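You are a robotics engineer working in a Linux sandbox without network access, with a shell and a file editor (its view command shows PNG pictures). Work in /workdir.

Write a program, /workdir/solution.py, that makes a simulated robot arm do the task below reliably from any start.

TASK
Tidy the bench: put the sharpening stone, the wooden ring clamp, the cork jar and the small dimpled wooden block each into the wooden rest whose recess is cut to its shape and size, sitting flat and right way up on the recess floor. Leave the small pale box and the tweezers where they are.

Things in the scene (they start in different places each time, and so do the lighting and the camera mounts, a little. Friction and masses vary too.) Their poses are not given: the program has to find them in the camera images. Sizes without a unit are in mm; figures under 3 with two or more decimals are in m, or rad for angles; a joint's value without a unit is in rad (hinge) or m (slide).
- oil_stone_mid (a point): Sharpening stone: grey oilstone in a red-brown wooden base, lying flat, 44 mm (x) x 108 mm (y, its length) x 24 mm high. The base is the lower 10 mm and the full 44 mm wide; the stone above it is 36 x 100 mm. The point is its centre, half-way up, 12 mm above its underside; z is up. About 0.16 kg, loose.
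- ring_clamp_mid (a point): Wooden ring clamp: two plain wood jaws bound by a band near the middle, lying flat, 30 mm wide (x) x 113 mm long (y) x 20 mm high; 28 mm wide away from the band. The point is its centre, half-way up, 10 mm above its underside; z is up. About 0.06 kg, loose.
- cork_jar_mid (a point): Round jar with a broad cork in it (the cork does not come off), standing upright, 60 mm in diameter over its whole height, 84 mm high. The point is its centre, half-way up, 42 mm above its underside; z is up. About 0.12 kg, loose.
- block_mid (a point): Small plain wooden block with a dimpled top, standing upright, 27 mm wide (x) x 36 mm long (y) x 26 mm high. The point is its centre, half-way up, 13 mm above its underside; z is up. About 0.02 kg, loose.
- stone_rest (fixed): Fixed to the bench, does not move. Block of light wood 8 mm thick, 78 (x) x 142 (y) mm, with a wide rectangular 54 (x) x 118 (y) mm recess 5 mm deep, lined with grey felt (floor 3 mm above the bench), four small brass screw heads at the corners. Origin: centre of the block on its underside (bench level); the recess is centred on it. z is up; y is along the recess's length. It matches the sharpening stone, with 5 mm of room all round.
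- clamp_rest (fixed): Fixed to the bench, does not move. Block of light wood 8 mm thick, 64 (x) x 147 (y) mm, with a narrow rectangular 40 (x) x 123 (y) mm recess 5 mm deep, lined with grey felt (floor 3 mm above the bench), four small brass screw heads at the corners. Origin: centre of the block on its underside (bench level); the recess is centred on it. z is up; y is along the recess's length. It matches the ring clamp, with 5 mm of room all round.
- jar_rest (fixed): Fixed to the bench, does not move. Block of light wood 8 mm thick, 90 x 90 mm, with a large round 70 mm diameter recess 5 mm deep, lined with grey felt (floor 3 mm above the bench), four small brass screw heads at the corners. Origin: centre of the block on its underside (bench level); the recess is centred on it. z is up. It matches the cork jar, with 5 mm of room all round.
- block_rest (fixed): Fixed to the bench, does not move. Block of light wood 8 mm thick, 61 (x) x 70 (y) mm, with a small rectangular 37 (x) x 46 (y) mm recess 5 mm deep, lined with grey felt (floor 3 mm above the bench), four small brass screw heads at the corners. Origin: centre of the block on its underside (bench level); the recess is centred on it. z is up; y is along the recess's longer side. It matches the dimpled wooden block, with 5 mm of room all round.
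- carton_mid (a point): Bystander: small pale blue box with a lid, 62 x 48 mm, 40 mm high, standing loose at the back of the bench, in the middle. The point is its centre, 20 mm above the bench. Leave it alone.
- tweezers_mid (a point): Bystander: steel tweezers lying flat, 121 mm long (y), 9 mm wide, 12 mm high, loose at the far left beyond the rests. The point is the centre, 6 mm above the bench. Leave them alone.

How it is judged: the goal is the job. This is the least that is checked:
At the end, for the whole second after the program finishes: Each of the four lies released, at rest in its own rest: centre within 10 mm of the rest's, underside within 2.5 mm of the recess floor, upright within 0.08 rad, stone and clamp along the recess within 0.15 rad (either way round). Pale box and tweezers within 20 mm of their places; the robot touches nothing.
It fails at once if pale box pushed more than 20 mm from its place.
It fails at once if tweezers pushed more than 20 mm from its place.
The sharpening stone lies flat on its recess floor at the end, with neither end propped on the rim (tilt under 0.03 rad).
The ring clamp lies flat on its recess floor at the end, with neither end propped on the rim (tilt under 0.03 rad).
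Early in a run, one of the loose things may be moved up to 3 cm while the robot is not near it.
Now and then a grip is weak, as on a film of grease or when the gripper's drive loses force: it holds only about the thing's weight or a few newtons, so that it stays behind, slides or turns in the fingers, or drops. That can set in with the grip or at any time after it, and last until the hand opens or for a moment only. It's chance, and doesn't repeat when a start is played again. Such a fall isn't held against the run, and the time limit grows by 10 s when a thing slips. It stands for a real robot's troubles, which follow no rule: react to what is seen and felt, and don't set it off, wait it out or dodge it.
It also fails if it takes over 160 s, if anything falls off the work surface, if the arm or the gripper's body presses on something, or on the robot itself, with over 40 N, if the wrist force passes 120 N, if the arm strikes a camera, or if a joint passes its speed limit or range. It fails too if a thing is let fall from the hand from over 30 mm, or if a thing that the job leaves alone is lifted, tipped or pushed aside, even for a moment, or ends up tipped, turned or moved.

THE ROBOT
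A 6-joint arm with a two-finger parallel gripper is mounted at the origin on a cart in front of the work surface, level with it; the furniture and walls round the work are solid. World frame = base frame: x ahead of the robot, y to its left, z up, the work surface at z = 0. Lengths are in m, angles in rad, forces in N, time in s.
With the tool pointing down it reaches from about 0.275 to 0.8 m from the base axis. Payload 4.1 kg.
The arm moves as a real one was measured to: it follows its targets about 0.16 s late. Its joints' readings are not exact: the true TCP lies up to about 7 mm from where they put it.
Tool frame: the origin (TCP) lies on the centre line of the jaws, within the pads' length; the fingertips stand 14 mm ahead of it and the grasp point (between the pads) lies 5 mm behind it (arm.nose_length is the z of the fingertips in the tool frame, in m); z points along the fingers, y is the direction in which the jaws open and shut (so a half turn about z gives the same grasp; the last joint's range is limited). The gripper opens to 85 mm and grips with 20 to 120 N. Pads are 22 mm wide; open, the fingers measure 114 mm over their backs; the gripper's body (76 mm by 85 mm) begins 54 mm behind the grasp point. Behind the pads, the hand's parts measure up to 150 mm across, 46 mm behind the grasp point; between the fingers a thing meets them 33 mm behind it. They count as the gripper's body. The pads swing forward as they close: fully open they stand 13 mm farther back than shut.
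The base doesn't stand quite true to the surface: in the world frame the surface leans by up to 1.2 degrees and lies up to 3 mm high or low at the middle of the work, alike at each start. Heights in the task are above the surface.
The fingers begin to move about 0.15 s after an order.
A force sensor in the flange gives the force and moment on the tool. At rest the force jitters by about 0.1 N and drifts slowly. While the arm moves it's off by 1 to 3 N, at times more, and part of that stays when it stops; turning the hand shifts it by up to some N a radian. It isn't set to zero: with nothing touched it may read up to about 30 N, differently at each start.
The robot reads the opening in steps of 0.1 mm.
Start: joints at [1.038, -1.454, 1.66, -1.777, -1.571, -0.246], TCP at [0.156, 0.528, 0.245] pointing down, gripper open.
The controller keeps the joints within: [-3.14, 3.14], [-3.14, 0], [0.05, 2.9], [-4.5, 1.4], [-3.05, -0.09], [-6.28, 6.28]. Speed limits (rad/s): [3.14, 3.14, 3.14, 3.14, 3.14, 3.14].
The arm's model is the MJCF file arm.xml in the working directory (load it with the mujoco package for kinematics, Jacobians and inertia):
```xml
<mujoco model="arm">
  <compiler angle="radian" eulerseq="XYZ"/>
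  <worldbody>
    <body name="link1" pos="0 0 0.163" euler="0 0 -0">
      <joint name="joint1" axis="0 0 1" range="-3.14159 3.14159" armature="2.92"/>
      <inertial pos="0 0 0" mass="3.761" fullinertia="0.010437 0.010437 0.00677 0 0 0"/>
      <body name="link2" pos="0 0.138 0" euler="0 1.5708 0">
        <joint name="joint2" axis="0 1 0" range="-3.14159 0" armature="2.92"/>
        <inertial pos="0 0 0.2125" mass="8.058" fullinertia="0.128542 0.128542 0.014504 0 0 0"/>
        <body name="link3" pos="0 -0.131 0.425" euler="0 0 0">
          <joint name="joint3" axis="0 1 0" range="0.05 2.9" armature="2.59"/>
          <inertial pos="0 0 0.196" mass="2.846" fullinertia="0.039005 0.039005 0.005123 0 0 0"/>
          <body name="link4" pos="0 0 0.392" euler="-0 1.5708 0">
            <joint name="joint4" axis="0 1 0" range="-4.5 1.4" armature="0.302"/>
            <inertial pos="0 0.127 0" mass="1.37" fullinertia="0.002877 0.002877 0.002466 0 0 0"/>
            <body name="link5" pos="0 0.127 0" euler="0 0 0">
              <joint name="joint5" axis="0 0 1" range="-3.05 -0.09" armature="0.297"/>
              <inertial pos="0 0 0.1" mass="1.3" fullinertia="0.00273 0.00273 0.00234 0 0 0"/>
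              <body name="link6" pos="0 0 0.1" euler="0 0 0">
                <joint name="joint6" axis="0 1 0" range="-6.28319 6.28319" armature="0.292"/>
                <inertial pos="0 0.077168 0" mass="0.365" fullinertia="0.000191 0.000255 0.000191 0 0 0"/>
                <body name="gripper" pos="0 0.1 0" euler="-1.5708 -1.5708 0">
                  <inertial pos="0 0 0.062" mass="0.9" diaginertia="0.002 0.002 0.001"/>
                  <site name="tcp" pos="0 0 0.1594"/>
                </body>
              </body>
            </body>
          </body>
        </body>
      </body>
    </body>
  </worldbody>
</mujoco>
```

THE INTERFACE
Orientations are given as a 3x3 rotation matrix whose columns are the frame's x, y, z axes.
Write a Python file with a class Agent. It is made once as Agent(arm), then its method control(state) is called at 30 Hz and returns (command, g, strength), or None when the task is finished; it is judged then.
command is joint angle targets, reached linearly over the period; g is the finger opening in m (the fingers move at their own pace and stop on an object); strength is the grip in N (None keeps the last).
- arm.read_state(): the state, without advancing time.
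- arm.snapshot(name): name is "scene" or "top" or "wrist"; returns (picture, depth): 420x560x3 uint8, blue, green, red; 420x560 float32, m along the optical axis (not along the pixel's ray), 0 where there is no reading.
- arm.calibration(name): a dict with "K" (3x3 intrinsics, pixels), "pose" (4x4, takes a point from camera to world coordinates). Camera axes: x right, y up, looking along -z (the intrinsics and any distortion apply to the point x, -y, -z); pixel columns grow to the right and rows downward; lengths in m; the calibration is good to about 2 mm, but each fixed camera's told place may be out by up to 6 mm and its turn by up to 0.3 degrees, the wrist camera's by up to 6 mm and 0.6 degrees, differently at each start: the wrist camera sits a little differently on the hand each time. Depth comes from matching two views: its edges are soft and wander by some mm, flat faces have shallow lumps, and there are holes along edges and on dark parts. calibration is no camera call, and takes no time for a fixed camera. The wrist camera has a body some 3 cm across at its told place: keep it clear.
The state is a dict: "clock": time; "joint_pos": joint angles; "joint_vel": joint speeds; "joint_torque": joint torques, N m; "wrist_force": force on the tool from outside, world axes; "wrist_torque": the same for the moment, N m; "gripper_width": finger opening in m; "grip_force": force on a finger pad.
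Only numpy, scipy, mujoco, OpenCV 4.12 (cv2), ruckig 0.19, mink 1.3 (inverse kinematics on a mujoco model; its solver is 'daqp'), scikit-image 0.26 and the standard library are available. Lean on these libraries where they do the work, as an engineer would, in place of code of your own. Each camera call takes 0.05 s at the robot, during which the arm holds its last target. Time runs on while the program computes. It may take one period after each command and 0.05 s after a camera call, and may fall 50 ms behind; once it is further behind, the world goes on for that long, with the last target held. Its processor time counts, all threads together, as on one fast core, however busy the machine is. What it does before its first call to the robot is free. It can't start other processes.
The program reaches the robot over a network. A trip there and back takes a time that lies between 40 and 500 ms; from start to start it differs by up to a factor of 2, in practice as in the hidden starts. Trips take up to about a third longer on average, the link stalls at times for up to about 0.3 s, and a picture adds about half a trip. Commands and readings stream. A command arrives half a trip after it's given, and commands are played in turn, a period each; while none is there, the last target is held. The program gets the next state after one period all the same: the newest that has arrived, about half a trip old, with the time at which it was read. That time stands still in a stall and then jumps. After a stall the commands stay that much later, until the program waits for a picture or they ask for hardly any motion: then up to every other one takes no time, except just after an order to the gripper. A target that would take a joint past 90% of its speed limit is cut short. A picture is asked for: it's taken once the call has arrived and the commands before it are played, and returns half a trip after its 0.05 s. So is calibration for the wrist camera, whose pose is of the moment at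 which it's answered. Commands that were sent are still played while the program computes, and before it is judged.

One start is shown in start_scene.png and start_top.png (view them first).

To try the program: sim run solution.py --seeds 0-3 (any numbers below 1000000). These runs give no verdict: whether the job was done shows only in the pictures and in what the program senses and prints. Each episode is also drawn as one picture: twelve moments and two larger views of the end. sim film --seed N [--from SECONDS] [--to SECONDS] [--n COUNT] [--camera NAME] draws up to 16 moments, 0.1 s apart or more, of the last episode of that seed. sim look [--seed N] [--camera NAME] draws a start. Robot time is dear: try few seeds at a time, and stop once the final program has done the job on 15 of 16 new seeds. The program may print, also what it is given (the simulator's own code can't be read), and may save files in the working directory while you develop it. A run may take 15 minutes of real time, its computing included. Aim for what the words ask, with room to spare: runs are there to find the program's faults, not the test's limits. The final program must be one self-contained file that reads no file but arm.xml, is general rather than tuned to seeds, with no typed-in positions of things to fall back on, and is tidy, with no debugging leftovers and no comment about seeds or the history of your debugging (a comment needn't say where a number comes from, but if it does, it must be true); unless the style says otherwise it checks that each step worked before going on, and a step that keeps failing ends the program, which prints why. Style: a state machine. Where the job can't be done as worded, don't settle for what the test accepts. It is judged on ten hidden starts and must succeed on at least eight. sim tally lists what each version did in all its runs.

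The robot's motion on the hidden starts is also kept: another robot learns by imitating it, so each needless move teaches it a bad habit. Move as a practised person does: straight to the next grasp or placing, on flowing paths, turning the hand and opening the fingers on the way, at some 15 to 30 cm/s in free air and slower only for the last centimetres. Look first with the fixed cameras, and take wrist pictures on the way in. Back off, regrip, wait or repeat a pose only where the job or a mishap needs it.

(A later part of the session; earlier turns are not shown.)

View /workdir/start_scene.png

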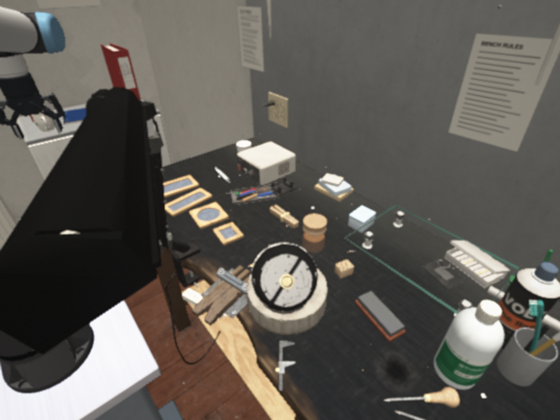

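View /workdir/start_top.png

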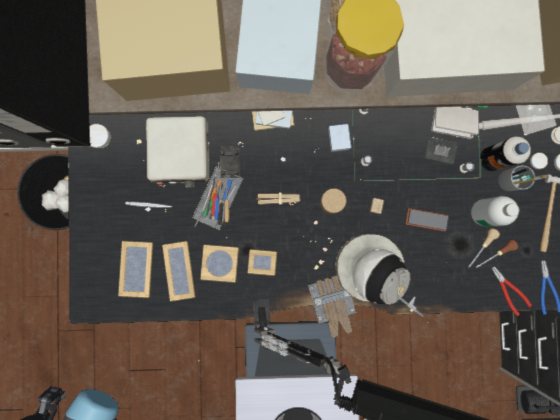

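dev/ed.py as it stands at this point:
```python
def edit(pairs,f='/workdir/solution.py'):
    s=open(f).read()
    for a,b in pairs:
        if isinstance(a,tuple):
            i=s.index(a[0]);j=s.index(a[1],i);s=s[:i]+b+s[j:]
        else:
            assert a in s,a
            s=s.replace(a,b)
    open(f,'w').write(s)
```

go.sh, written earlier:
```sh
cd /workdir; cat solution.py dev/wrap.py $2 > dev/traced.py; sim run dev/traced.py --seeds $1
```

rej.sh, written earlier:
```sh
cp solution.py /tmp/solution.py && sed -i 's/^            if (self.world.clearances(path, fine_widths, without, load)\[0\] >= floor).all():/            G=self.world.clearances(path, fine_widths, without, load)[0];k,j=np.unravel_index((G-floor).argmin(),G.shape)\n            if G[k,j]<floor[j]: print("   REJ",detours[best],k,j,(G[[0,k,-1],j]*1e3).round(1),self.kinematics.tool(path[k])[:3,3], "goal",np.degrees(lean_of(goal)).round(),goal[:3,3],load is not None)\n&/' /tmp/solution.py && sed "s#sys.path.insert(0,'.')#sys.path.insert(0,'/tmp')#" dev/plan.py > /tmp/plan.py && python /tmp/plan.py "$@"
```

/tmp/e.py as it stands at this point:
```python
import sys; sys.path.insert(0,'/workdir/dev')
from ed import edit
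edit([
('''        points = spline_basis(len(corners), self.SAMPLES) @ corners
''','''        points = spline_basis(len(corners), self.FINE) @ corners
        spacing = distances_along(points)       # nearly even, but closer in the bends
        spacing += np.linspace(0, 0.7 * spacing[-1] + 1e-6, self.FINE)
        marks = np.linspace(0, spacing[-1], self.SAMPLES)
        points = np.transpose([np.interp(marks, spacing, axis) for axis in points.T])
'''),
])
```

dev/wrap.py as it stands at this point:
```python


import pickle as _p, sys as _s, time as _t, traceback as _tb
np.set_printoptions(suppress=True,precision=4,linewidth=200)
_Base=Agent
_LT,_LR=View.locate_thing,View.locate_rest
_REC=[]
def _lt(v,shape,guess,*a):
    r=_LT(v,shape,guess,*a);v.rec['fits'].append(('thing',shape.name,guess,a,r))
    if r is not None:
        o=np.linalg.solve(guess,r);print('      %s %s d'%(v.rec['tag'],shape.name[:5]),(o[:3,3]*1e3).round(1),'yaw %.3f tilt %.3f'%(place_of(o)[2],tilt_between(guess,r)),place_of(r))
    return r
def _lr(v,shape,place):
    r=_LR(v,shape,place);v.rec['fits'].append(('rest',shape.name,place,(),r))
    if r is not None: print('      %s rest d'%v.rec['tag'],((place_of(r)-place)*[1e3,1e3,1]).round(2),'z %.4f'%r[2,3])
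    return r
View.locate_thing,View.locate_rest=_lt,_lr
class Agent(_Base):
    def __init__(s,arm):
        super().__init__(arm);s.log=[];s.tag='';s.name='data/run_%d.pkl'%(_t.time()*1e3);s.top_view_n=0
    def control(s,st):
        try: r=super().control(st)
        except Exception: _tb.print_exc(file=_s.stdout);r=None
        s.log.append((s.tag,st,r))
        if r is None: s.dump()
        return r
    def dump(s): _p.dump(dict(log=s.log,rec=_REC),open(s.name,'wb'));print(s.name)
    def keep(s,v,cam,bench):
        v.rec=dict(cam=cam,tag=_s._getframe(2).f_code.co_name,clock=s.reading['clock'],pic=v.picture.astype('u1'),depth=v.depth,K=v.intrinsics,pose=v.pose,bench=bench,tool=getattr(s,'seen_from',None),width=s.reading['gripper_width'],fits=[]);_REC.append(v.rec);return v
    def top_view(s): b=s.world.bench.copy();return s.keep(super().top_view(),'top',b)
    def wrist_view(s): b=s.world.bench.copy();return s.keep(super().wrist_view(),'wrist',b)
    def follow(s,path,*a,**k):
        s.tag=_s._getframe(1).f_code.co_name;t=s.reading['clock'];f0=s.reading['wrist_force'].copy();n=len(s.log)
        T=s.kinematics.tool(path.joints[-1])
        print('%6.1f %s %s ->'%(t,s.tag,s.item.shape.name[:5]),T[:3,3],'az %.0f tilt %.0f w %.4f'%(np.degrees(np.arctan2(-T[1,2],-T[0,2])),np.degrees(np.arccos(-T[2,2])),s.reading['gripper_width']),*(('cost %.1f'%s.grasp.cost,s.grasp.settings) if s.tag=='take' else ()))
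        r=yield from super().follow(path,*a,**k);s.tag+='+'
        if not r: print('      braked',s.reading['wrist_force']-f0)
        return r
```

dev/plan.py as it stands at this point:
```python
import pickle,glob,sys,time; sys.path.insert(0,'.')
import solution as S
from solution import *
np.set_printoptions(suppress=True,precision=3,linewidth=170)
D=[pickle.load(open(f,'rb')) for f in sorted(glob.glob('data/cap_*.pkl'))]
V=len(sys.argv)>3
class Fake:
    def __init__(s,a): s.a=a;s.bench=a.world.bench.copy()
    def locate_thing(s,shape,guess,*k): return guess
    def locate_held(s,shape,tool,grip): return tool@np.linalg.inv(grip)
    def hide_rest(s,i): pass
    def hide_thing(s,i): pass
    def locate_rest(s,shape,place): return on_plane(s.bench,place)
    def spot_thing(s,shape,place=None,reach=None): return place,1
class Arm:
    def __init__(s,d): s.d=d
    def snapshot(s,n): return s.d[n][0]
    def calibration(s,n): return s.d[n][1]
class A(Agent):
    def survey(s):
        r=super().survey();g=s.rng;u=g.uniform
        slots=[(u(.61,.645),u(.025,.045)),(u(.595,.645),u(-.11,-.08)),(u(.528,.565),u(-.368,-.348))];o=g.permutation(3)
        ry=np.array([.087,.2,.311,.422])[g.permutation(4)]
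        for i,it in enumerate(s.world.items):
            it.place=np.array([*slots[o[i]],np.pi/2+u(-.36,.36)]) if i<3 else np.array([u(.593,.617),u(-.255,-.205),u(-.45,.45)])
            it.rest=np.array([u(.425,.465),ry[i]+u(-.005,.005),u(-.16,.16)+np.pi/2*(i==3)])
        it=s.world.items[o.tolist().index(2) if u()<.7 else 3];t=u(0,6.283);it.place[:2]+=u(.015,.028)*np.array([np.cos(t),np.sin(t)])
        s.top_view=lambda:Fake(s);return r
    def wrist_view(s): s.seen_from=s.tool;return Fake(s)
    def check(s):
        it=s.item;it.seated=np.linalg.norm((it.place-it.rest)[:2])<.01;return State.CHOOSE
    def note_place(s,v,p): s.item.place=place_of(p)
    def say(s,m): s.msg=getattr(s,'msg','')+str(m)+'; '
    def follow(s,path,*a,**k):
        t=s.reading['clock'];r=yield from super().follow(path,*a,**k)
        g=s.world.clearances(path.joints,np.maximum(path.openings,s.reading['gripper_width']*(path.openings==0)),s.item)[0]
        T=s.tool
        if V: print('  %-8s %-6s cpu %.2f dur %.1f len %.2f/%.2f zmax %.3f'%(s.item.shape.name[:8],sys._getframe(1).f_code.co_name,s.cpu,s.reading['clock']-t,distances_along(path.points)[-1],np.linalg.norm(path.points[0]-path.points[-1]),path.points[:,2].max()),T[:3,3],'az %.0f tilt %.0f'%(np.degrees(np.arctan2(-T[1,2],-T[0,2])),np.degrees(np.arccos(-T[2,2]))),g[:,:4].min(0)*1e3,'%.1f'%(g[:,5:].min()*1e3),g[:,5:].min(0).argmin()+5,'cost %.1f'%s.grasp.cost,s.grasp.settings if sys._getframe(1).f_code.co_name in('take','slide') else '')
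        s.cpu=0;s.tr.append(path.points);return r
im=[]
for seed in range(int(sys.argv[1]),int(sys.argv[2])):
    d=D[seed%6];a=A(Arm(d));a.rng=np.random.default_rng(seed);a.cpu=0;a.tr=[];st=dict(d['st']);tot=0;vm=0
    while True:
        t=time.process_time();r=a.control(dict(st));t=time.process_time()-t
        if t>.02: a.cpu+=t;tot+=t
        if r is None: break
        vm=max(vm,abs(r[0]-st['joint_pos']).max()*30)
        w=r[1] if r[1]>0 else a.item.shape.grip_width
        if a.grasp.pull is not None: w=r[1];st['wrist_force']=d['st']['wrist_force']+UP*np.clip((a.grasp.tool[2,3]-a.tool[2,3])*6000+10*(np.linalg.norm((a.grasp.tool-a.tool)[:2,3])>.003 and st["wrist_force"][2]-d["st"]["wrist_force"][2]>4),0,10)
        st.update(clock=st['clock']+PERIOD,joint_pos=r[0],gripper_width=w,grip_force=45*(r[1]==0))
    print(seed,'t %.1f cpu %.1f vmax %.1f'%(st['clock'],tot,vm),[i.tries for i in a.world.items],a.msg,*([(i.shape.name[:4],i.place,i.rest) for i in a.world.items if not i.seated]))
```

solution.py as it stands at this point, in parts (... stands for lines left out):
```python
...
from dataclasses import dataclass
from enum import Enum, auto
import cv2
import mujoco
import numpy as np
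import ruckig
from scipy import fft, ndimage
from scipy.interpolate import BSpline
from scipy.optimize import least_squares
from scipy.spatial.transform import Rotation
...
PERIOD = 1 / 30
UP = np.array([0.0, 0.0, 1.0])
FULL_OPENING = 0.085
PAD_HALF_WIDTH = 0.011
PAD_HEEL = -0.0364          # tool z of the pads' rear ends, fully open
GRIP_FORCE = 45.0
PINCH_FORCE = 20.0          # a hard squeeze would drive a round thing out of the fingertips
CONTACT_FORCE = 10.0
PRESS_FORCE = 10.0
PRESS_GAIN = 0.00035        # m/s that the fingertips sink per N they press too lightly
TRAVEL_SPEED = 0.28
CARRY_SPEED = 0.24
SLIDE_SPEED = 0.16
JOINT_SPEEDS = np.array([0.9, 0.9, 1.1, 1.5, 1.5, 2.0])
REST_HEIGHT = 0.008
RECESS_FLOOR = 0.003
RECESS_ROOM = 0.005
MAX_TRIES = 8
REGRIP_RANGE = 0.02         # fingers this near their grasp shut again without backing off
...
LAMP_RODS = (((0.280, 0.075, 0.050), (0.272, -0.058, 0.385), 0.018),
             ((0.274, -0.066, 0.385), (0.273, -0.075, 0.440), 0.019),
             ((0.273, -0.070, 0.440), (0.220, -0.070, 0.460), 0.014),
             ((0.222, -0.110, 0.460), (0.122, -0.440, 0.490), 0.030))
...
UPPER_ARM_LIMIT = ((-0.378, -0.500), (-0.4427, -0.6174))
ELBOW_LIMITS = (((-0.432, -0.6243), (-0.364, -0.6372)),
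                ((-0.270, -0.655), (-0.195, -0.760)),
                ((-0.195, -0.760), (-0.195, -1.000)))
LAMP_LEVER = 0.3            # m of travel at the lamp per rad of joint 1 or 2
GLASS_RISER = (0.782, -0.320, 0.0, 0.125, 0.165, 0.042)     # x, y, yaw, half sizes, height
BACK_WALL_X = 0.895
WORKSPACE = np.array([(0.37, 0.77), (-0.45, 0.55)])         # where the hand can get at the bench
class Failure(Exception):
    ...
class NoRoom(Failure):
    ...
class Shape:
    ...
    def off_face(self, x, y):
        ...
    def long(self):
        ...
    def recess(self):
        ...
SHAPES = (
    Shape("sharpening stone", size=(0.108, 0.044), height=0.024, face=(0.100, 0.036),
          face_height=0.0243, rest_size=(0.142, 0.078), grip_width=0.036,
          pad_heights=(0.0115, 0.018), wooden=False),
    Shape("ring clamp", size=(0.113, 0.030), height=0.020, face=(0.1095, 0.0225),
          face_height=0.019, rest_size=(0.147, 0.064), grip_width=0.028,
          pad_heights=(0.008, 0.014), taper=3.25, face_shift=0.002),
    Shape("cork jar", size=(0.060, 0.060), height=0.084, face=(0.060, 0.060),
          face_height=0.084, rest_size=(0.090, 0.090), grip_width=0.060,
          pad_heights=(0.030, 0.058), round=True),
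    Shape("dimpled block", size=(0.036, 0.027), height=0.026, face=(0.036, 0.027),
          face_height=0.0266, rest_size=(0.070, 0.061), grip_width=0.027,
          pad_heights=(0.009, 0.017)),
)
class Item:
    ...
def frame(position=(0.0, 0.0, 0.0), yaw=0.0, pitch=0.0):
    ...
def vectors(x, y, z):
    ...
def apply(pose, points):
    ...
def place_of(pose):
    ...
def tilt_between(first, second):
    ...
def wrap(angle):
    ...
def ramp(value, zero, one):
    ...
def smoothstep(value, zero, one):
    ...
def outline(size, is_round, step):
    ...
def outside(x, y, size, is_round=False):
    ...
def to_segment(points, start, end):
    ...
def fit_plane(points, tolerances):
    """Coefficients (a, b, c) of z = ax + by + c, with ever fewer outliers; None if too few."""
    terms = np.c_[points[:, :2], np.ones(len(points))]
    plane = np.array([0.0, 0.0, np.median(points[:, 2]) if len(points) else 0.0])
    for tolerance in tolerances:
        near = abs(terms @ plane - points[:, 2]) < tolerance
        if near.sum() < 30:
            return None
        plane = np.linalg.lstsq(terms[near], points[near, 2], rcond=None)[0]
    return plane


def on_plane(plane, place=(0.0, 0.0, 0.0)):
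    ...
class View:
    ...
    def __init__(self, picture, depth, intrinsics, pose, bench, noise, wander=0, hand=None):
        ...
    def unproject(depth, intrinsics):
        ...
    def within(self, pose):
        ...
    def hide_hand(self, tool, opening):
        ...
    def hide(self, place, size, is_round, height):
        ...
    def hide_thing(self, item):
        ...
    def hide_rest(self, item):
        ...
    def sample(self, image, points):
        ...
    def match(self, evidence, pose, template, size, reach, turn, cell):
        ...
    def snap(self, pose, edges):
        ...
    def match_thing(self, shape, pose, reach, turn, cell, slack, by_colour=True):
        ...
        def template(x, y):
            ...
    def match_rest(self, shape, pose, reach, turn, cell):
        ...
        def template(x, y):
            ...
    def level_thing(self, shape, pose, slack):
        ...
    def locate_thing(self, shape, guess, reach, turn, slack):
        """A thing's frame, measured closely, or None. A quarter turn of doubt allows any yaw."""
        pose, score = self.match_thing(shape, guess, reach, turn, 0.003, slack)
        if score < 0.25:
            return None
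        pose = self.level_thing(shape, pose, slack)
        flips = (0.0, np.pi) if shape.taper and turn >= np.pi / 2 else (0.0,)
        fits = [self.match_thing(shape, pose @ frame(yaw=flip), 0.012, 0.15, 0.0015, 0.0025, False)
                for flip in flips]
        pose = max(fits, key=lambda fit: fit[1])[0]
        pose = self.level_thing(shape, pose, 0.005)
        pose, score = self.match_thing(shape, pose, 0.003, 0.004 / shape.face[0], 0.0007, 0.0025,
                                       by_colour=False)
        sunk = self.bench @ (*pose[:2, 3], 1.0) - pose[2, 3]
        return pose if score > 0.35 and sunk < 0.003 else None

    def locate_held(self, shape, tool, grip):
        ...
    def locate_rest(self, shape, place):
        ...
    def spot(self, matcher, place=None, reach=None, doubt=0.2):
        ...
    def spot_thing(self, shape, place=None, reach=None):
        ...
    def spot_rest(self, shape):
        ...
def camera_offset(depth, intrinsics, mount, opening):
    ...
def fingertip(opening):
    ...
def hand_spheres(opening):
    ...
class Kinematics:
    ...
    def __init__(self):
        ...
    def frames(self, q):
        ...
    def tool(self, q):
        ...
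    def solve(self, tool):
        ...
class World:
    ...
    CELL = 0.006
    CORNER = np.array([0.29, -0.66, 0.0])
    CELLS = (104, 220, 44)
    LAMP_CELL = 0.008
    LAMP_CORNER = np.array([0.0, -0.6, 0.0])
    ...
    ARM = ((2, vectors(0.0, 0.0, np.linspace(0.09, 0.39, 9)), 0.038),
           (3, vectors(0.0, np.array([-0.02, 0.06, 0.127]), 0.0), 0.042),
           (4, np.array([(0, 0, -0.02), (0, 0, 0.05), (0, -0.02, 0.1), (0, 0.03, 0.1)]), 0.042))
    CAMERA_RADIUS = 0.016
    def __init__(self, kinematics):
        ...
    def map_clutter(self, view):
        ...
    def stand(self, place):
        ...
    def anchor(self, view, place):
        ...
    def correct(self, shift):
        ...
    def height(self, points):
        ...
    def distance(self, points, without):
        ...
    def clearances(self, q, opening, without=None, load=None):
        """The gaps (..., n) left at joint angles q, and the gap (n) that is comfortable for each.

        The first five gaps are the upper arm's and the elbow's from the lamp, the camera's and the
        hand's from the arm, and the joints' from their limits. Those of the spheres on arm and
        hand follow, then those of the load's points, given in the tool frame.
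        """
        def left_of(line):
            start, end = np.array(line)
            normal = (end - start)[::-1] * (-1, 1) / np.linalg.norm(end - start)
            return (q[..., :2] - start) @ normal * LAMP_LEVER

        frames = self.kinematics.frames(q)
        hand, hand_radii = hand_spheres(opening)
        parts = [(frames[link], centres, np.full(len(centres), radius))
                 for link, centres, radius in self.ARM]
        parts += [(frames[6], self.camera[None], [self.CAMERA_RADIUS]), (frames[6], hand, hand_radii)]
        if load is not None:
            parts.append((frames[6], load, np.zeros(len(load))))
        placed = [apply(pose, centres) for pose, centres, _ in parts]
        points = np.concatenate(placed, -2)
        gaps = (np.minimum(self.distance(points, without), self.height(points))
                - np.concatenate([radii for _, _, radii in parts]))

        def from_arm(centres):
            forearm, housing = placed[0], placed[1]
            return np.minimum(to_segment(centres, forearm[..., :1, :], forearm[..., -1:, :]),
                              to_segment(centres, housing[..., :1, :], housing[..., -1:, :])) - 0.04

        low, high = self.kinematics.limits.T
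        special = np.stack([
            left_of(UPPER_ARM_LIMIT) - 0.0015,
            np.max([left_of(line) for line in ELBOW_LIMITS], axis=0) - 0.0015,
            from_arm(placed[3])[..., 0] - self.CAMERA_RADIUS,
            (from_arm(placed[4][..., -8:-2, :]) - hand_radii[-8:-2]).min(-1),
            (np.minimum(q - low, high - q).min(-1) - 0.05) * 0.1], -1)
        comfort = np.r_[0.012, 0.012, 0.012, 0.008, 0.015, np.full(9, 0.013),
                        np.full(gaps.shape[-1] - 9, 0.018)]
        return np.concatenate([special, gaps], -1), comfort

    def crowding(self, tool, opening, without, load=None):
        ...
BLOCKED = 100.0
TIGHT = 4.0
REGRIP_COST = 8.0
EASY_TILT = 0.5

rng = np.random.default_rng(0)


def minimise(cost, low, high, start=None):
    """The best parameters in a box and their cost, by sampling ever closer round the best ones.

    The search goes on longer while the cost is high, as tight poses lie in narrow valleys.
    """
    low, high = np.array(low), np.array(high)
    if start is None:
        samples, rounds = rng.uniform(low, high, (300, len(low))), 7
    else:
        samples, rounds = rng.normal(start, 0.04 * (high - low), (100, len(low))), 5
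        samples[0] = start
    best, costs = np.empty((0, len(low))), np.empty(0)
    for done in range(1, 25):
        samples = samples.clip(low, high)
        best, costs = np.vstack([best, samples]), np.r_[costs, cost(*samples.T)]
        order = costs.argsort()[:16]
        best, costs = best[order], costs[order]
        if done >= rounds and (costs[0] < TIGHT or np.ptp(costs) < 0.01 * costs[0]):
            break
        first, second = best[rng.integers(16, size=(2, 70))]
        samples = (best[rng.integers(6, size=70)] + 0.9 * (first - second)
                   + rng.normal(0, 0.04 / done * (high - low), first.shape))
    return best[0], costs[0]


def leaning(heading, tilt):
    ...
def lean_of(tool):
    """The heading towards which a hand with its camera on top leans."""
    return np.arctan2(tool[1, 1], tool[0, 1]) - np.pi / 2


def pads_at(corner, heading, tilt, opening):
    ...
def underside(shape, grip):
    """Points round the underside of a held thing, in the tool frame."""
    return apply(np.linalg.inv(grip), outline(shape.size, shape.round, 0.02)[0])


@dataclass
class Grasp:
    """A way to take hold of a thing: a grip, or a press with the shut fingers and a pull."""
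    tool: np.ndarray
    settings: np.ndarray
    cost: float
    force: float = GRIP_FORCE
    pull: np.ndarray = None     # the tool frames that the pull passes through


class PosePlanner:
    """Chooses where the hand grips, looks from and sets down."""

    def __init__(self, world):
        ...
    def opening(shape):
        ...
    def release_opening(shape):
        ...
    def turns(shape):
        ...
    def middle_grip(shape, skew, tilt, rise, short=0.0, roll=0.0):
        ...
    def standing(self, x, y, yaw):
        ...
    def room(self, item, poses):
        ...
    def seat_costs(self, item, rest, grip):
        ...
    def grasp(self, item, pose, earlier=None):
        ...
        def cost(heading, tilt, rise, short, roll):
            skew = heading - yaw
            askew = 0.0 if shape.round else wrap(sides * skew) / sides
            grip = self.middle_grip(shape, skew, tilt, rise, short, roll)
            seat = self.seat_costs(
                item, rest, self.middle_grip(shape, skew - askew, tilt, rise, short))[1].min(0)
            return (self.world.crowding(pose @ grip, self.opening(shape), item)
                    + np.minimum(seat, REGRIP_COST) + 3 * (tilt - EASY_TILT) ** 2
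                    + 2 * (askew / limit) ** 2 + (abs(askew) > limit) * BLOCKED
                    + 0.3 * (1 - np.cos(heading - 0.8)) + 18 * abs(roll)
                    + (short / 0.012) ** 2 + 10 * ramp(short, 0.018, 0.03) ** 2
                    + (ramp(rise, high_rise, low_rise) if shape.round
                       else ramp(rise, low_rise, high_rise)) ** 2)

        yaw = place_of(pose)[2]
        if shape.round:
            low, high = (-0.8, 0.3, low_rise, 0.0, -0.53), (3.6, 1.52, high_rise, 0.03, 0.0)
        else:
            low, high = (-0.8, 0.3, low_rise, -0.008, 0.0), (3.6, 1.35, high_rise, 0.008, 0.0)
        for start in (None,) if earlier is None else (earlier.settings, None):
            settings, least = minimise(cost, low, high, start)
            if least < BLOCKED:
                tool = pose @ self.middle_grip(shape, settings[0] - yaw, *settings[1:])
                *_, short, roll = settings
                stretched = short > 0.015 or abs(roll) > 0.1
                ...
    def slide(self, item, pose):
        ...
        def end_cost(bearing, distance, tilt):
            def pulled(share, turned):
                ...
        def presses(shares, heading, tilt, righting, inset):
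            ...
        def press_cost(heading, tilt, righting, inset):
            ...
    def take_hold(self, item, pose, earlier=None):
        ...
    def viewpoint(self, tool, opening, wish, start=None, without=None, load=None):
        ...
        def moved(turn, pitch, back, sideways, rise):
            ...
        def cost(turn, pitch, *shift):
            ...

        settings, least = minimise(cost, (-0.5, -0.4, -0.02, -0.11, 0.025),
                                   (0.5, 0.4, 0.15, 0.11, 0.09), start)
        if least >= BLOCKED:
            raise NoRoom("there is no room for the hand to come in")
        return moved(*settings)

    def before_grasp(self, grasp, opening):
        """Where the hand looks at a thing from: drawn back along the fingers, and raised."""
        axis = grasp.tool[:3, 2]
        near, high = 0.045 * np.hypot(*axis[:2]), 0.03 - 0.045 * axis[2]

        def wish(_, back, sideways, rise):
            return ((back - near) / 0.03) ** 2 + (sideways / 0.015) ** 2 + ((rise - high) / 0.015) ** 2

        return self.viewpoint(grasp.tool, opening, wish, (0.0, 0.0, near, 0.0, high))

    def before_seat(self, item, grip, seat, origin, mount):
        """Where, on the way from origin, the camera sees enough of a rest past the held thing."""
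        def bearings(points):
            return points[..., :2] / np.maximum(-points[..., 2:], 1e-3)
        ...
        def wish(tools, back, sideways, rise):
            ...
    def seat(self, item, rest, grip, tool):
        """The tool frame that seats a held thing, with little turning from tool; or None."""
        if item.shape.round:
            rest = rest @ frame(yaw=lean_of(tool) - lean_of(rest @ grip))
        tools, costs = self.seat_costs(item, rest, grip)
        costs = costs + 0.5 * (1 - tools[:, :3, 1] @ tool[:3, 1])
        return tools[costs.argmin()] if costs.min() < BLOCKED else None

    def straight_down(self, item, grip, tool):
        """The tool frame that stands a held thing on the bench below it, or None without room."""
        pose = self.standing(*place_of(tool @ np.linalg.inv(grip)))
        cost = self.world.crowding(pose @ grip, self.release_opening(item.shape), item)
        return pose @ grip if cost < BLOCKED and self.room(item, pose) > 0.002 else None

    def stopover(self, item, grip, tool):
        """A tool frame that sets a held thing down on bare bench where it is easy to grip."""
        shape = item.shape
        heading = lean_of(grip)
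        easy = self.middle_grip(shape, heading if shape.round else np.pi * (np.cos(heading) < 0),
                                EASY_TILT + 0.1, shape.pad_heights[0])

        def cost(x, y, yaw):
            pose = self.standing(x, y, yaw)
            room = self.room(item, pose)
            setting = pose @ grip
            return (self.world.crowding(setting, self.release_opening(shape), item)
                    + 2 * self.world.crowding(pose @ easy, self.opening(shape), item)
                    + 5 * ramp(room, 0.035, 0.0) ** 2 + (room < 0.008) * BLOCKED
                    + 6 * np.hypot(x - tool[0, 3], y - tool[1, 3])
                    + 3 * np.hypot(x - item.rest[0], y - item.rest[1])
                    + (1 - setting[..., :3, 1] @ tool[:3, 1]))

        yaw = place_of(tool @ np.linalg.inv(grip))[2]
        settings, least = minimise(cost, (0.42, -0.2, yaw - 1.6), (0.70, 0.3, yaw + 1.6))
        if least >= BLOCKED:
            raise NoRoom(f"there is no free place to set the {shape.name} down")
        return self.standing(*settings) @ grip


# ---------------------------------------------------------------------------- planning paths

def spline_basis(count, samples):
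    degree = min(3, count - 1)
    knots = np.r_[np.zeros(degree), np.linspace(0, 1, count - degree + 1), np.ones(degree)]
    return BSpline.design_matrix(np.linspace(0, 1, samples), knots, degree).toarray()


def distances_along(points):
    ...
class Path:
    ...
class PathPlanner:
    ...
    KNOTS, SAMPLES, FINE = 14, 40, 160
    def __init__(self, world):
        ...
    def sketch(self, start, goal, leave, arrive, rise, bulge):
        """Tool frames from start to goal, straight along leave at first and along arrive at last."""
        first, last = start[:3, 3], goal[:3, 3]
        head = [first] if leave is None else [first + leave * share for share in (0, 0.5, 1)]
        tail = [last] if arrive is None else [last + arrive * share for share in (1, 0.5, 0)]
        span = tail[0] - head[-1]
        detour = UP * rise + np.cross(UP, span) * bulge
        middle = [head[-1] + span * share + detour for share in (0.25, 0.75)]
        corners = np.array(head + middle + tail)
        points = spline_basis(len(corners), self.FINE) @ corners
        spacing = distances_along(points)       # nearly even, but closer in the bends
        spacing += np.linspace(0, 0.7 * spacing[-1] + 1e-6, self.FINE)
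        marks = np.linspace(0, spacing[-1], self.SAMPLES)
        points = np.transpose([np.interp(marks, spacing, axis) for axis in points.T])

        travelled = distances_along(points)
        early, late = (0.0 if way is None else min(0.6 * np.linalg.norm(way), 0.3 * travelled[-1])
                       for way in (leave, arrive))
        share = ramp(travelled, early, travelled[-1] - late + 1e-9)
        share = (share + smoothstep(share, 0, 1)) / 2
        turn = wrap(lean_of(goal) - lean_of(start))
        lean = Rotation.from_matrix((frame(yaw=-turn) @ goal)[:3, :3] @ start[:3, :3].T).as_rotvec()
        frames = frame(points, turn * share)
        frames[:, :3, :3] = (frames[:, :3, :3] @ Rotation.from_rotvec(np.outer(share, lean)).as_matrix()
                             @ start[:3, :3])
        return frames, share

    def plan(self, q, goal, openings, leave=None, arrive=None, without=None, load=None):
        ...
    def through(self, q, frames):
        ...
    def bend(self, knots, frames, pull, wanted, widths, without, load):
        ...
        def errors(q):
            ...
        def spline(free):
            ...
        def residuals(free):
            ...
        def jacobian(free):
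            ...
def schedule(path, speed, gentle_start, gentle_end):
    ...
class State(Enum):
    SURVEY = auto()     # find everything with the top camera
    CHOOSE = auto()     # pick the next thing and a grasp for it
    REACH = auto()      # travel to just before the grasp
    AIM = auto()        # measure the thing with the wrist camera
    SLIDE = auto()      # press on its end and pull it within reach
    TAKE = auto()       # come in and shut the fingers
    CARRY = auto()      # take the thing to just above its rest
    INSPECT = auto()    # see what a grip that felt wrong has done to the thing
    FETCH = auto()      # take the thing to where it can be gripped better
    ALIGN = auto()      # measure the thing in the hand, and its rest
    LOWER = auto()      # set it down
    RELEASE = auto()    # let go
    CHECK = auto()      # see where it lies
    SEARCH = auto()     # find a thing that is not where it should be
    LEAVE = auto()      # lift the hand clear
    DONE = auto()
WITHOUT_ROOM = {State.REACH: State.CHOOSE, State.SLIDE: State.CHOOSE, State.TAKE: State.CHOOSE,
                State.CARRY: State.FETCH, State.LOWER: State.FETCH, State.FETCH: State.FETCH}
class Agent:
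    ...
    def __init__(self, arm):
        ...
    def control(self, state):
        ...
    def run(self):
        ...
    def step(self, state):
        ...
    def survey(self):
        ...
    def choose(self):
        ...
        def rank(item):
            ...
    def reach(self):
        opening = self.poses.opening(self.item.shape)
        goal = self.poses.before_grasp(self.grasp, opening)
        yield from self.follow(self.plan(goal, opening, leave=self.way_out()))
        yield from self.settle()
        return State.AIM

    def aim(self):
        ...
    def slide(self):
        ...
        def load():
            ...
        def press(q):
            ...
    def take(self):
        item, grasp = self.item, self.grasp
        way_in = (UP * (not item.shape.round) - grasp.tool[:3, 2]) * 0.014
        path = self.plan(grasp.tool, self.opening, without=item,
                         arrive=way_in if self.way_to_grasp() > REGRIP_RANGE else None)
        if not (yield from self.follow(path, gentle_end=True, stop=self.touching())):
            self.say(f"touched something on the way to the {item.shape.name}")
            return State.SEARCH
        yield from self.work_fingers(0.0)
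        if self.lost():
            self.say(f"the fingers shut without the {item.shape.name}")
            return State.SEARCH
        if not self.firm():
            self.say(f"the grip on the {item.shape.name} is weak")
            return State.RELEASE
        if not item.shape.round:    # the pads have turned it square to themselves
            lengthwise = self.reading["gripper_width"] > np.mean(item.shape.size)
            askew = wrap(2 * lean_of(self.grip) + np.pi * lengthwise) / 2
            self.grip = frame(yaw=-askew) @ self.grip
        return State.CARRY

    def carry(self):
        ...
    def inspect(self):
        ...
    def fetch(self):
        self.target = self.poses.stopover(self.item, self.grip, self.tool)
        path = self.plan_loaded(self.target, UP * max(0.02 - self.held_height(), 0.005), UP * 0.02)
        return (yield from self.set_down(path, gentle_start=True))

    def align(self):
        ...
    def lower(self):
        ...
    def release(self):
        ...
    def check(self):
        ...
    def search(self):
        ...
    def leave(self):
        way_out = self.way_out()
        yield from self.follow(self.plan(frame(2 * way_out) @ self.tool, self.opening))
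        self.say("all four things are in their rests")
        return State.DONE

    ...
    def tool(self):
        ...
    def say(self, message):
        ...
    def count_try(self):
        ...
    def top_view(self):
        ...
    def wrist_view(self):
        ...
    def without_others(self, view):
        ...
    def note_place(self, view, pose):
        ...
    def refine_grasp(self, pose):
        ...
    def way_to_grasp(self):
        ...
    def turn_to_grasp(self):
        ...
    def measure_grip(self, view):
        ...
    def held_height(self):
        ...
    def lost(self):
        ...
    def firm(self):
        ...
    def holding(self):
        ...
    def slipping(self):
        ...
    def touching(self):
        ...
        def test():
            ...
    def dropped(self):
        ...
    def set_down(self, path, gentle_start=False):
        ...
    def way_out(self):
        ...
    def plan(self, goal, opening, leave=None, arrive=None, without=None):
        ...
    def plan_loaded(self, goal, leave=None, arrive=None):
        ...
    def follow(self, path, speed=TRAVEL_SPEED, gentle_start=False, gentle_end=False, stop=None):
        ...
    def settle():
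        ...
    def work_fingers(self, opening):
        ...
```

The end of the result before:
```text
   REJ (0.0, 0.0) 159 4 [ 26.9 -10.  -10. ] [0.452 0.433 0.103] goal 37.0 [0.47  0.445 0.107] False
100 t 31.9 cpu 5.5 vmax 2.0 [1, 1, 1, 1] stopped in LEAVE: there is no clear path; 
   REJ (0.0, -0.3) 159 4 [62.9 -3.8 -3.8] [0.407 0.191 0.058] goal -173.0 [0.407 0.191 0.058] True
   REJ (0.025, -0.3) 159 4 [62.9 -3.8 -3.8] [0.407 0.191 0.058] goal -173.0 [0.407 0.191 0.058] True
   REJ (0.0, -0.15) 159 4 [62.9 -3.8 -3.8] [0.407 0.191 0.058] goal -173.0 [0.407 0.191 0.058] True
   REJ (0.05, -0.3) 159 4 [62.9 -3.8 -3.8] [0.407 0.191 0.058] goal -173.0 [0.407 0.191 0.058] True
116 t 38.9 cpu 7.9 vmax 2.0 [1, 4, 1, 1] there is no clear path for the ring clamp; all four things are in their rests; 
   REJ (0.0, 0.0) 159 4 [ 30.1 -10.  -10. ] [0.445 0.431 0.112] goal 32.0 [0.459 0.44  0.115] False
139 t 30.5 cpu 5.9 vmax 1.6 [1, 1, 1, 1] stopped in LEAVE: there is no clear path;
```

```bash
cd /workdir && export OMP_NUM_THREADS=1 OPENBLAS_NUM_THREADS=1; cat > /tmp/e.py <<'E'
import sys; sys.path.insert(0,'/workdir/dev')
from ed import edit
edit([
('0.012, 0.012, 0.012, 0.008, 0.015,','0.012, 0.012, 0.012, 0.008, 0.04,'),
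('''    """The heading towards which a hand with its camera on top leans."""
    return np.arctan2(tool[1, 1], tool[0, 1]) - np.pi / 2''','''    """The heading towards which a hand with its camera on top leans.

    It wraps at -y, the one side to which the hand never leans, so that turns do not add up.
    """
    return np.arctan2(-tool[1, 1], -tool[0, 1]) + np.pi / 2'''),
('turn = wrap(lean_of(goal) - lean_of(start))','turn = lean_of(goal) - lean_of(start)'),
('''    def before_grasp(self, grasp, opening):
        """Where the hand looks at a thing from: drawn back along the fingers, and raised."""
        axis = grasp.tool[:3, 2]''','''    def stand_off(self, tool, opening):
        """A tool frame clear of a grasp: drawn back along the fingers, and raised."""
        axis = tool[:3, 2]'''),
('self.viewpoint(grasp.tool, opening,','self.viewpoint(tool, opening,'),
('self.poses.before_grasp(self.grasp, opening)','self.poses.stand_off(self.grasp.tool, opening)'),
('''        way_out = self.way_out()
        yield from self.follow(self.plan(frame(2 * way_out) @ self.tool, self.opening))
''','''        goal = self.poses.stand_off(self.tool, self.opening)
        yield from self.follow(self.plan(goal, self.opening, leave=self.way_out()))
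'''),
])
E
python /tmp/e.py; python -c "
from solution import *
K=Kinematics();print(np.degrees(lean_of(K.tool(np.array([1.038, -1.454, 1.66, -1.777, -1.571, -0.246])))))
for h in (-1.2,0,1.5,3,4.2): print(h,lean_of(leaning(h,.6)),K.solve(frame((.45,.3,.03))@leaning(h,.6)).round(2))"
```

```text
253.5679891890127
-1.2 -1.2000000000000002 [ 0.06 -1.2   2.05 -2.21 -1.   -1.94]
0 0.0 [ 0.26 -0.97  1.54 -1.56 -1.42 -2.92]
1.5 1.5 [ 0.56 -1.01  1.68 -1.85 -2.04  2.29]
3 3.0 [ 0.5  -1.16  2.3  -3.21 -1.92  0.56]
4.2 4.2 [ 0.1  -1.24  2.38 -3.09 -1.09 -0.87]
```

```bash
cd /workdir && export OMP_NUM_THREADS=1 OPENBLAS_NUM_THREADS=1; cat > /tmp/e.py <<'E'
import sys; sys.path.insert(0,'/workdir/dev')
from ed import edit
edit([
('np.arctan2(-tool[1, 1], -tool[0, 1])','np.arctan2(-tool[..., 1, 1], -tool[..., 0, 1])'),
('costs = costs + 0.5 * (1 - tools[:, :3, 1] @ tool[:3, 1])','costs = costs + 0.2 * (lean_of(tools) - lean_of(tool)) ** 2'),
('+ (1 - setting[..., :3, 1] @ tool[:3, 1]))','+ 0.5 * (lean_of(setting) - lean_of(tool)) ** 2)'),
])
edit([("s.flush();s.tag=","s.dump();s.tag="),("t=s.reading['clock'];f0=","_p.dump(path.joints,open(s.name+'/path.pkl','wb'));t=s.reading['clock'];f0=")],'/workdir/dev/wrap.py')
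E
python /tmp/e.py; bash dev/rej.sh 100 150 > data/plan.txt;  grep -v -E '\[[12, ]*\] all four' data/plan.txt; awk '/cpu/{t+=$3;c+=$5;n++}END{print t/n,c/n,n}' data/plan.txt;  bash dev/go.sh 104 > data/o.txt; grep -e '^seed' -e peaks -e data/ -e cork -e brak -e stopped -e 'all four' data/o.txt | cut -c1-150
```

```text
146 t 29.8 cpu 4.3 vmax 2.0 [1, 1, 1, 1] stopped in LEAVE: there is no room for the hand to come in; 
34.3 4.466 50
seed 104: ran (53.11 s, 2.38 s of it while the program computed)
  peaks (forces smoothed over 0.04 s; joint_speed as a share of its limit): {'wrist_N': 8.46, 'joint_speed': 0.6}
    data/r25311039
          braked [-0.5835 -0.1275 -1.2352]
      32.6 reach cork  -> [ 0.5672 -0.3378  0.0976] az 43 tilt 77 w 0.0450
          aim cork  d [-1.  -2.5 -0.3] yaw -0.000 tilt 0.004 [ 0.5257 -0.3906  0.    ]
      35.8 take cork  -> [ 0.5352 -0.3788  0.0703] az 51 tilt 84 w 0.0850 cost 20.4 [ 0.8904  1.4743  0.054   0.0212 -0.53  ]
      37.9 carry cork  -> [0.4667 0.3855 0.107 ] az 38 tilt 66 w 0.0565
          braked [-1.5855 -0.68   -2.7525]
          inspect cork  d [-32.3 -31.8   0.6] yaw 0.001 tilt 0.070 [ 0.517  -0.3447 -0.1527]
      39.3 s  the cork jar slipped out of the fingers
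          search cork  d [-13.9  55.6  -0.3] yaw -0.000 tilt 0.013 [ 0.5095 -0.3326  0.0112]
      40.6 reach cork  -> [ 0.5478 -0.3016  0.1061] az 37 tilt 79 w 0.0850
          aim cork  d [-1.5 -0.  -0.4] yaw -0.000 tilt 0.009 [ 0.5079 -0.3326  0.0112]
      42.5 take cork  -> [ 0.5073 -0.3331  0.0684] az 37 tilt 80 w 0.0850 cost 4.4 [0.6473 1.4017 0.0578 0.0059 0.    ]
      44.3 carry cork  -> [0.5648 0.2524 0.101 ] az 29 tilt 61 w 0.0557
          align cork  d [-1.7 -1.3  0.3] yaw -0.000 tilt 0.007 [ 0.5843  0.2635 -0.1512]
      48.2 set_down cork  -> [0.4539 0.3049 0.0756] az 29 tilt 80 w 0.0556
          check cork  d [0.5 0.5 2.6] yaw -0.000 tilt 0.005 [ 0.4539  0.3049 -0.1219]
      50.5 s  the cork jar is in its rest
      50.5 leave cork  -> [0.4843 0.3222 0.1145] az 29 tilt 75 w 0.0780
      51.6 s  all four things are in their rests
seed 104 drawn, picture: /workdir/pics/film_42_104.png
```

```bash
cd /workdir && export OMP_NUM_THREADS=1 OPENBLAS_NUM_THREADS=1; cat > /tmp/e.py <<'E'
import sys; sys.path.insert(0,'/workdir/dev')
from ed import edit
edit([
('''    force: float = GRIP_FORCE
''','''    pinch: bool = False         # too slight a grip to carry the thing far
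'''),
('''that the pull passes through
''','''that the pull passes through

    @property
    def force(self):
        return PINCH_FORCE if self.pinch else GRIP_FORCE
'''),
(('                stretched = short','        return None\n\n    def slide'),'''                return Grasp(tool, settings, least, pinch=short > 0.018 or abs(roll) > 0.2)
'''),
(('    def stopover(self','\n\n# ---------------------------------------------------------------------------- planning paths'),'''    def stopover(self, item, grip, tool):
        """A tool frame that sets a held thing down nearby, where it can be gripped well."""
        shape, rest, heading = item.shape, self.world.stand(item.rest), lean_of(grip)
        skew = heading if shape.round else np.round(heading / (np.pi / 2)) * np.pi / 2
        x0, y0, yaw0 = place_of(tool @ np.linalg.inv(grip))

        def cost(x, y, yaw, tilt):
            pose = self.standing(x, y, yaw)
            room = self.room(item, pose)
            regrip = self.middle_grip(shape, skew, tilt, np.mean(shape.pad_heights))
            return (self.world.crowding(pose @ grip, self.release_opening(shape), item)
                    + self.world.crowding(pose @ regrip, self.opening(shape), item)
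                    + self.seat_costs(item, rest, regrip)[1].min(0) + 2 * (tilt - EASY_TILT) ** 2
                    + 5 * ramp(room, 0.03, 0.0) ** 2 + (room < 0.008) * BLOCKED
                    + 25 * np.hypot(x - x0, y - y0) + (yaw - yaw0) ** 2)

        (*place, _), least = minimise(cost, (*WORKSPACE[:, 0], yaw0 - 1.6, 0.3),
                                      (*WORKSPACE[:, 1], yaw0 + 1.6, 1.3), (x0, y0, yaw0, 0.9), 0.15)
        if least >= BLOCKED:
            raise NoRoom(f"there is no free place to set the {shape.name} down")
        return self.standing(*place) @ grip
'''),
('def minimise(cost, low, high, start=None):','def minimise(cost, low, high, start=None, doubt=0.04):'),
('rng.normal(start, 0.04 * (high - low), (100, len(low))), 5','rng.normal(start, doubt * (high - low), (100, len(low))), 5'),
('''        path = self.plan_loaded(self.target, UP * max(0.02 - self.held_height(), 0.005), UP * 0.02)
''','''        lift = min(0.06 * np.linalg.norm((self.target - self.tool)[:3, 3]), 0.02)
        path = self.plan_loaded(self.target, UP * max(lift - self.held_height(), 0.002), UP * lift)
'''),
('''            self.grip = frame(yaw=-askew) @ self.grip
        return State.CARRY''','''            self.grip = frame(yaw=-askew) @ self.grip
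        return State.FETCH if grasp.pinch else State.CARRY'''),
('UP * max(lift - self.held_height(), 0.002), UP * lift)','UP * max(lift - self.held_height(), 0.002),\n                                UP * max(lift, 0.002))'),
])
edit([("it=s.world.items[o.tolist()","it=s.world.items[o.tolist()"),("slots=[","J='J' in __import__('os').environ;slots=["),("o=g.permutation(3)","o=np.r_[g.permutation(2),2] if J else g.permutation(3)")],'/workdir/dev/plan.py')
E
python /tmp/e.py; J=1 bash dev/rej.sh 0 30 v > data/plan.txt; grep -e REJ -e ' t ' data/plan.txt; grep -B1 -A2 set_down data/plan.txt | grep -B1 -A2 -P 'set_down.*\[ 0.5\d* +-0' | cut -c1-200 | head -40;  bash dev/rej.sh 146 147 v | tail -4
```

```text
0 t 31.9 cpu 4.8 vmax 2.0 [1, 1, 1, 1] all four things are in their rests; 
1 t 31.2 cpu 3.7 vmax 2.0 [1, 1, 1, 1] all four things are in their rests; 
2 t 30.6 cpu 3.5 vmax 1.8 [1, 1, 1, 1] all four things are in their rests; 
3 t 35.0 cpu 4.6 vmax 2.0 [1, 1, 2, 1] all four things are in their rests; 
4 t 31.7 cpu 5.2 vmax 2.0 [1, 1, 1, 1] all four things are in their rests; 
5 t 34.1 cpu 5.4 vmax 1.9 [1, 1, 2, 1] all four things are in their rests; 
6 t 31.8 cpu 3.9 vmax 1.5 [1, 1, 1, 1] all four things are in their rests; 
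7 t 31.6 cpu 4.7 vmax 1.9 [1, 1, 1, 1] all four things are in their rests; 
8 t 31.3 cpu 5.3 vmax 1.3 [1, 1, 1, 1] all four things are in their rests; 
9 t 30.7 cpu 3.8 vmax 1.8 [1, 1, 1, 1] all four things are in their rests; 
10 t 34.2 cpu 5.3 vmax 2.0 [1, 1, 2, 1] all four things are in their rests; 
11 t 34.6 cpu 5.8 vmax 2.0 [1, 1, 2, 1] all four things are in their rests; 
12 t 34.5 cpu 5.2 vmax 1.6 [1, 1, 2, 1] all four things are in their rests; 
13 t 35.3 cpu 5.0 vmax 1.8 [1, 1, 2, 1] all four things are in their rests; 
14 t 35.1 cpu 4.5 vmax 1.8 [1, 1, 1, 1] all four things are in their rests; 
15 t 31.2 cpu 3.6 vmax 1.6 [1, 1, 1, 1] all four things are in their rests; 
16 t 34.6 cpu 5.4 vmax 1.6 [1, 1, 2, 1] all four things are in their rests; 
17 t 31.8 cpu 4.7 vmax 1.5 [1, 1, 1, 1] all four things are in their rests; 
18 t 34.9 cpu 5.1 vmax 1.6 [1, 1, 2, 1] all four things are in their rests; 
19 t 30.9 cpu 3.5 vmax 1.6 [1, 1, 1, 1] all four things are in their rests; 
20 t 31.5 cpu 4.5 vmax 1.5 [1, 1, 1, 1] all four things are in their rests; 
21 t 31.1 cpu 6.7 vmax 1.6 [1, 1, 1, 1] all four things are in their rests; 
22 t 35.2 cpu 6.3 vmax 2.0 [1, 1, 2, 1] all four things are in their rests; 
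23 t 35.7 cpu 8.0 vmax 2.0 [1, 1, 2, 1] all four things are in their rests; 
24 t 31.8 cpu 5.4 vmax 2.0 [1, 1, 1, 1] all four things are in their rests; 
25 t 31.3 cpu 5.1 vmax 1.2 [1, 1, 1, 1] all four things are in their rests; 
26 t 31.7 cpu 3.9 vmax 1.5 [1, 1, 1, 1] all four things are in their rests; 
27 t 29.9 cpu 4.6 vmax 2.0 [1, 1, 1, 1] stopped in LEAVE: there is no room for the hand to come in; 
28 t 34.8 cpu 6.0 vmax 2.0 [1, 1, 2, 1] all four things are in their rests; 
29 t 34.4 cpu 5.7 vmax 1.5 [1, 1, 2, 1] all four things are in their rests; 
  cork jar take   cpu 0.56 dur 1.2 len 0.08/0.07 zmax 0.107 [ 0.536 -0.372  0.066] az 48 tilt 81 [ 0.236  0.269  0.379 31.362] 7.2 38 cost 15.7 [ 0.83   1.419  0.052  0.01  -0.485]
  cork jar set_down cpu 0.47 dur 2.0 len 0.27/0.25 zmax 0.089 [ 0.59  -0.13   0.068] az 47 tilt 81 [ 0.236  0.269  0.379 30.492] 11.5 38 cost 15.7 
  cork jar reach  cpu 0.40 dur 1.2 len 0.06/0.06 zmax 0.120 [ 0.599 -0.105  0.12 ] az 67 tilt 57 [67.552 34.836 10.094 49.622] 20.1 19 cost 0.9 
  cork jar take   cpu 0.11 dur 0.9 len 0.06/0.06 zmax 0.120 [ 0.583 -0.138  0.071] az 55 tilt 50 [114.126  10.277  13.58   49.961] 14.9 5 cost 0.5 [0.968 0.878 0.058 0.001 0.   ]
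--
  cork jar take   cpu 0.57 dur 1.2 len 0.08/0.07 zmax 0.097 [ 0.557 -0.371  0.057] az 45 tilt 74 [ 0.074  0.013  0.227 37.05 ] 12.6 34 cost 11.6 [ 0.784  1.287  0.046  0.016 -0.263]
  cork jar set_down cpu 0.58 dur 1.4 len 0.10/0.08 zmax 0.069 [ 0.563 -0.286  0.058] az 34 tilt 74 [ 0.074  0.013  0.227 36.702] 12.0 44 cost 11.6 
  cork jar reach  cpu 0.34 dur 0.8 len 0.06/0.06 zmax 0.110 [ 0.587 -0.272  0.11 ] az 32 tilt 70 [ 6.594 26.797 11.827 50.868] 11.7 34 cost 1.7 
  cork jar take   cpu 0.19 dur 0.9 len 0.06/0.06 zmax 0.110 [ 0.551 -0.294  0.064] az 32 tilt 69 [ 9.055  9.191 19.765 53.599] 25.3 23 cost 1.6 [0.552 1.205 0.055 0.002 0.   ]
--
  cork jar take   cpu 0.62 dur 1.2 len 0.08/0.07 zmax 0.100 [ 0.534 -0.375  0.059] az 49 tilt 82 [ 0.092  0.042  0.502 29.754] 6.9 38 cost 15.7 [ 0.86   1.435  0.049  0.01  -0.476]
  cork jar set_down cpu 0.43 dur 2.0 len 0.28/0.25 zmax 0.097 [ 0.579 -0.131  0.061] az 47 tilt 82 [ 0.092  0.042  0.502 28.987] 8.7 20 cost 15.7 
  cork jar reach  cpu 0.35 dur 1.0 len 0.06/0.06 zmax 0.117 [ 0.598 -0.107  0.117] az 51 tilt 58 [70.54  28.537  9.287 50.018] 19.2 34 cost 1.0 
  cork jar take   cpu 0.11 dur 1.0 len 0.07/0.07 zmax 0.117 [ 0.573 -0.139  0.064] az 56 tilt 52 [115.635  11.811  21.323  57.37 ] 13.7 5 cost 0.5 [0.979 0.911 0.055 0.001 0.   ]
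--
  cork jar take   cpu 0.56 dur 1.1 len 0.07/0.07 zmax 0.106 [ 0.549 -0.368  0.064] az 44 tilt 76 [ 0.071  0.079  0.636 36.695] 14.2 36 cost 13.4 [ 0.769  1.319  0.052  0.017 -0.354]
  cork jar set_down cpu 0.42 dur 1.9 len 0.25/0.23 zmax 0.087 [ 0.581 -0.138  0.066] az 48 tilt 76 [ 0.071  0.079  0.636 35.646] 16.9 36 cost 13.4 
  cork jar reach  cpu 0.40 dur 0.9 len 0.06/0.05 zmax 0.112 [ 0.607 -0.135  0.112] az 17 tilt 58 [38.038 32.429  9.764 49.878] 17.7 19 cost 1.2 
  cork jar take   cpu 0.11 dur 0.9 len 0.06/0.06 zmax 0.112 [ 0.569 -0.145  0.064] az -1 tilt 56 [15.831 13.587 57.985 75.767] 17.7 19 cost 0.9 [-0.011  0.984  0.053  0.002  0.   ]
--
  cork jar take   cpu 0.42 dur 1.2 len 0.08/0.07 zmax 0.102 [ 0.56  -0.373  0.059] az 46 tilt 74 [ 0.269  0.429  0.483 35.942] 13.8 34 cost 11.2 [ 0.802  1.298  0.05   0.014 -0.272]
  cork jar set_down cpu 0.68 dur 1.5 len 0.11/0.09 zmax 0.071 [ 0.564 -0.284  0.059] az 34 tilt 74 [ 0.269  0.429  0.483 35.601] 14.6 44 cost 11.2 
  cork jar reach  cpu 0.37 dur 0.8 len 0.06/0.06 zmax 0.110 [ 0.591 -0.267  0.11 ] az 33 tilt 70 [ 6.304 28.238 11.786 50.783] 13.6 34 cost 1.7 
  cork jar take   cpu 0.19 dur 1.0 len 0.06/0.06 zmax 0.110 [ 0.555 -0.29   0.063] az 32 tilt 68 [10.346  9.97  20.412 54.141] 25.7 23 cost 1.6 [0.553 1.194 0.056 0.003 0.   ]
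--
  cork jar take   cpu 0.58 dur 1.1 len 0.06/0.06 zmax 0.079 [ 0.517 -0.357  0.054] az 44 tilt 81 [ 0.164  0.35   0.051 34.626] 11.4 51 cost 18.0 [ 0.765  1.406  0.044  0.019 -0.53 ]
  cork jar set_down cpu 0.49 dur 2.0 len 0.27/0.23 zmax 0.094 [ 0.582 -0.133  0.056] az 47 tilt 81 [ 0.164  0.35   0.051 33.796] 11.4 51 cost 18.0 
  cork jar reach  cpu 0.33 dur 1.1 len 0.05/0.05 zmax 0.104 [ 0.589 -0.119  0.104] az 57 tilt 51 [71.721 21.244 10.399 50.37 ] 18.3 34 cost 1.4 
  cork jar take   cpu 0.11 dur 0.9 len 0.06/0.06 zmax 0.104 [ 0.571 -0.146  0.053] az 58 tilt 54 [113.008  11.444  18.871  55.097] 15.6 5 cost 0.8 [ 1.006  0.94   0.045  0.003 -0.   ]
--
  cork jar take   cpu 0.48 dur 1.2 len 0.08/0.07 zmax 0.106 [ 0.555 -0.363  0.061] az 43 tilt 74 [ 0.067  2.361  0.781 38.73 ] 17.7 34 cost 11.2 [ 0.752  1.285  0.052  0.013 -0.305]
  cork jar set_down cpu 0.77 dur 1.5 len 0.11/0.10 zmax 0.073 [ 0.59  -0.272  0.062] az 36 tilt 74 [ 0.067  1.964  0.781 38.588] 13.3 34 cost 11.2 
  cork jar reach  cpu 0.48 dur 0.8 len 0.06/0.06 zmax 0.115 [ 0.615 -0.258  0.115] az 30 tilt 64 [ 9.087 35.102 11.588 51.075] 11.2 30 cost 1.2 
  cork jar take   cpu 0.26 dur 1.0 len 0.07/0.07 zmax 0.115 [ 0.578 -0.279  0.064] az 28 tilt 62 [ 9.75  11.38  27.717 60.251] 21.9 19 cost 1.0 [0.496 1.074 0.057 0.    0.   ]
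--
  cork jar take   cpu 0.40 dur 1.1 len 0.07/0.06 zmax 0.099 [ 0.555 -0.363  0.06 ] az 43 tilt 73 [ 0.429  0.929  1.9   39.218] 16.5 36 cost 12.5 [ 0.748  1.274  0.05   0.019 -0.312]
  cork jar set_down cpu 0.38 dur 1.9 len 0.25/0.23 zmax 0.081 [ 0.586 -0.137  0.061] az 48 tilt 73 [ 0.429  0.929  1.9   38.29 ] 17.5 36 cost 12.5 
  cork jar reach  cpu 0.40 dur 0.9 len 0.06/0.06 zmax 0.114 [ 0.595 -0.118  0.114] az 59 tilt 57 [83.999 28.67  11.152 50.846] 20.0 30 cost 0.9 
  cork jar take   cpu 0.10 dur 1.0 len 0.06/0.06 zmax 0.114 [ 0.574 -0.152  0.064] az 58 tilt 54 [113.052  10.053  15.097  53.314] 13.5 5 cost 0.6 [1.017 0.949 0.056 0.    0.   ]
--
  cork jar take   cpu 0.46 dur 1.2 len 0.07/0.06 zmax 0.106 [ 0.582 -0.366  0.069] az 42 tilt 66 [ 0.067  0.336  1.974 44.073] 32.9 30 cost 4.4 [0.736 1.161 0.057 0.008 0.   ]
  cork jar carry  cpu 0.36 dur 3.8 len 0.76/0.74 zmax 0.125 [0.541 0.37  0.103] az 32 tilt 52 [ 0.067  0.336  1.695 42.729] 34.4 30 cost 4.4 
  cork jar set_down cpu 0.15 dur 1.2 len 0.13/0.12 zmax 0.103 [0.439 0.425 0.077] az 32 tilt 66 [194.28  218.744  78.302  85.509] 53.4 22 cost 4.4 
146 t 29.8 cpu 4.1 vmax 1.9 [1, 1, 1, 1] stopped in LEAVE: there is no room for the hand to come in;
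```

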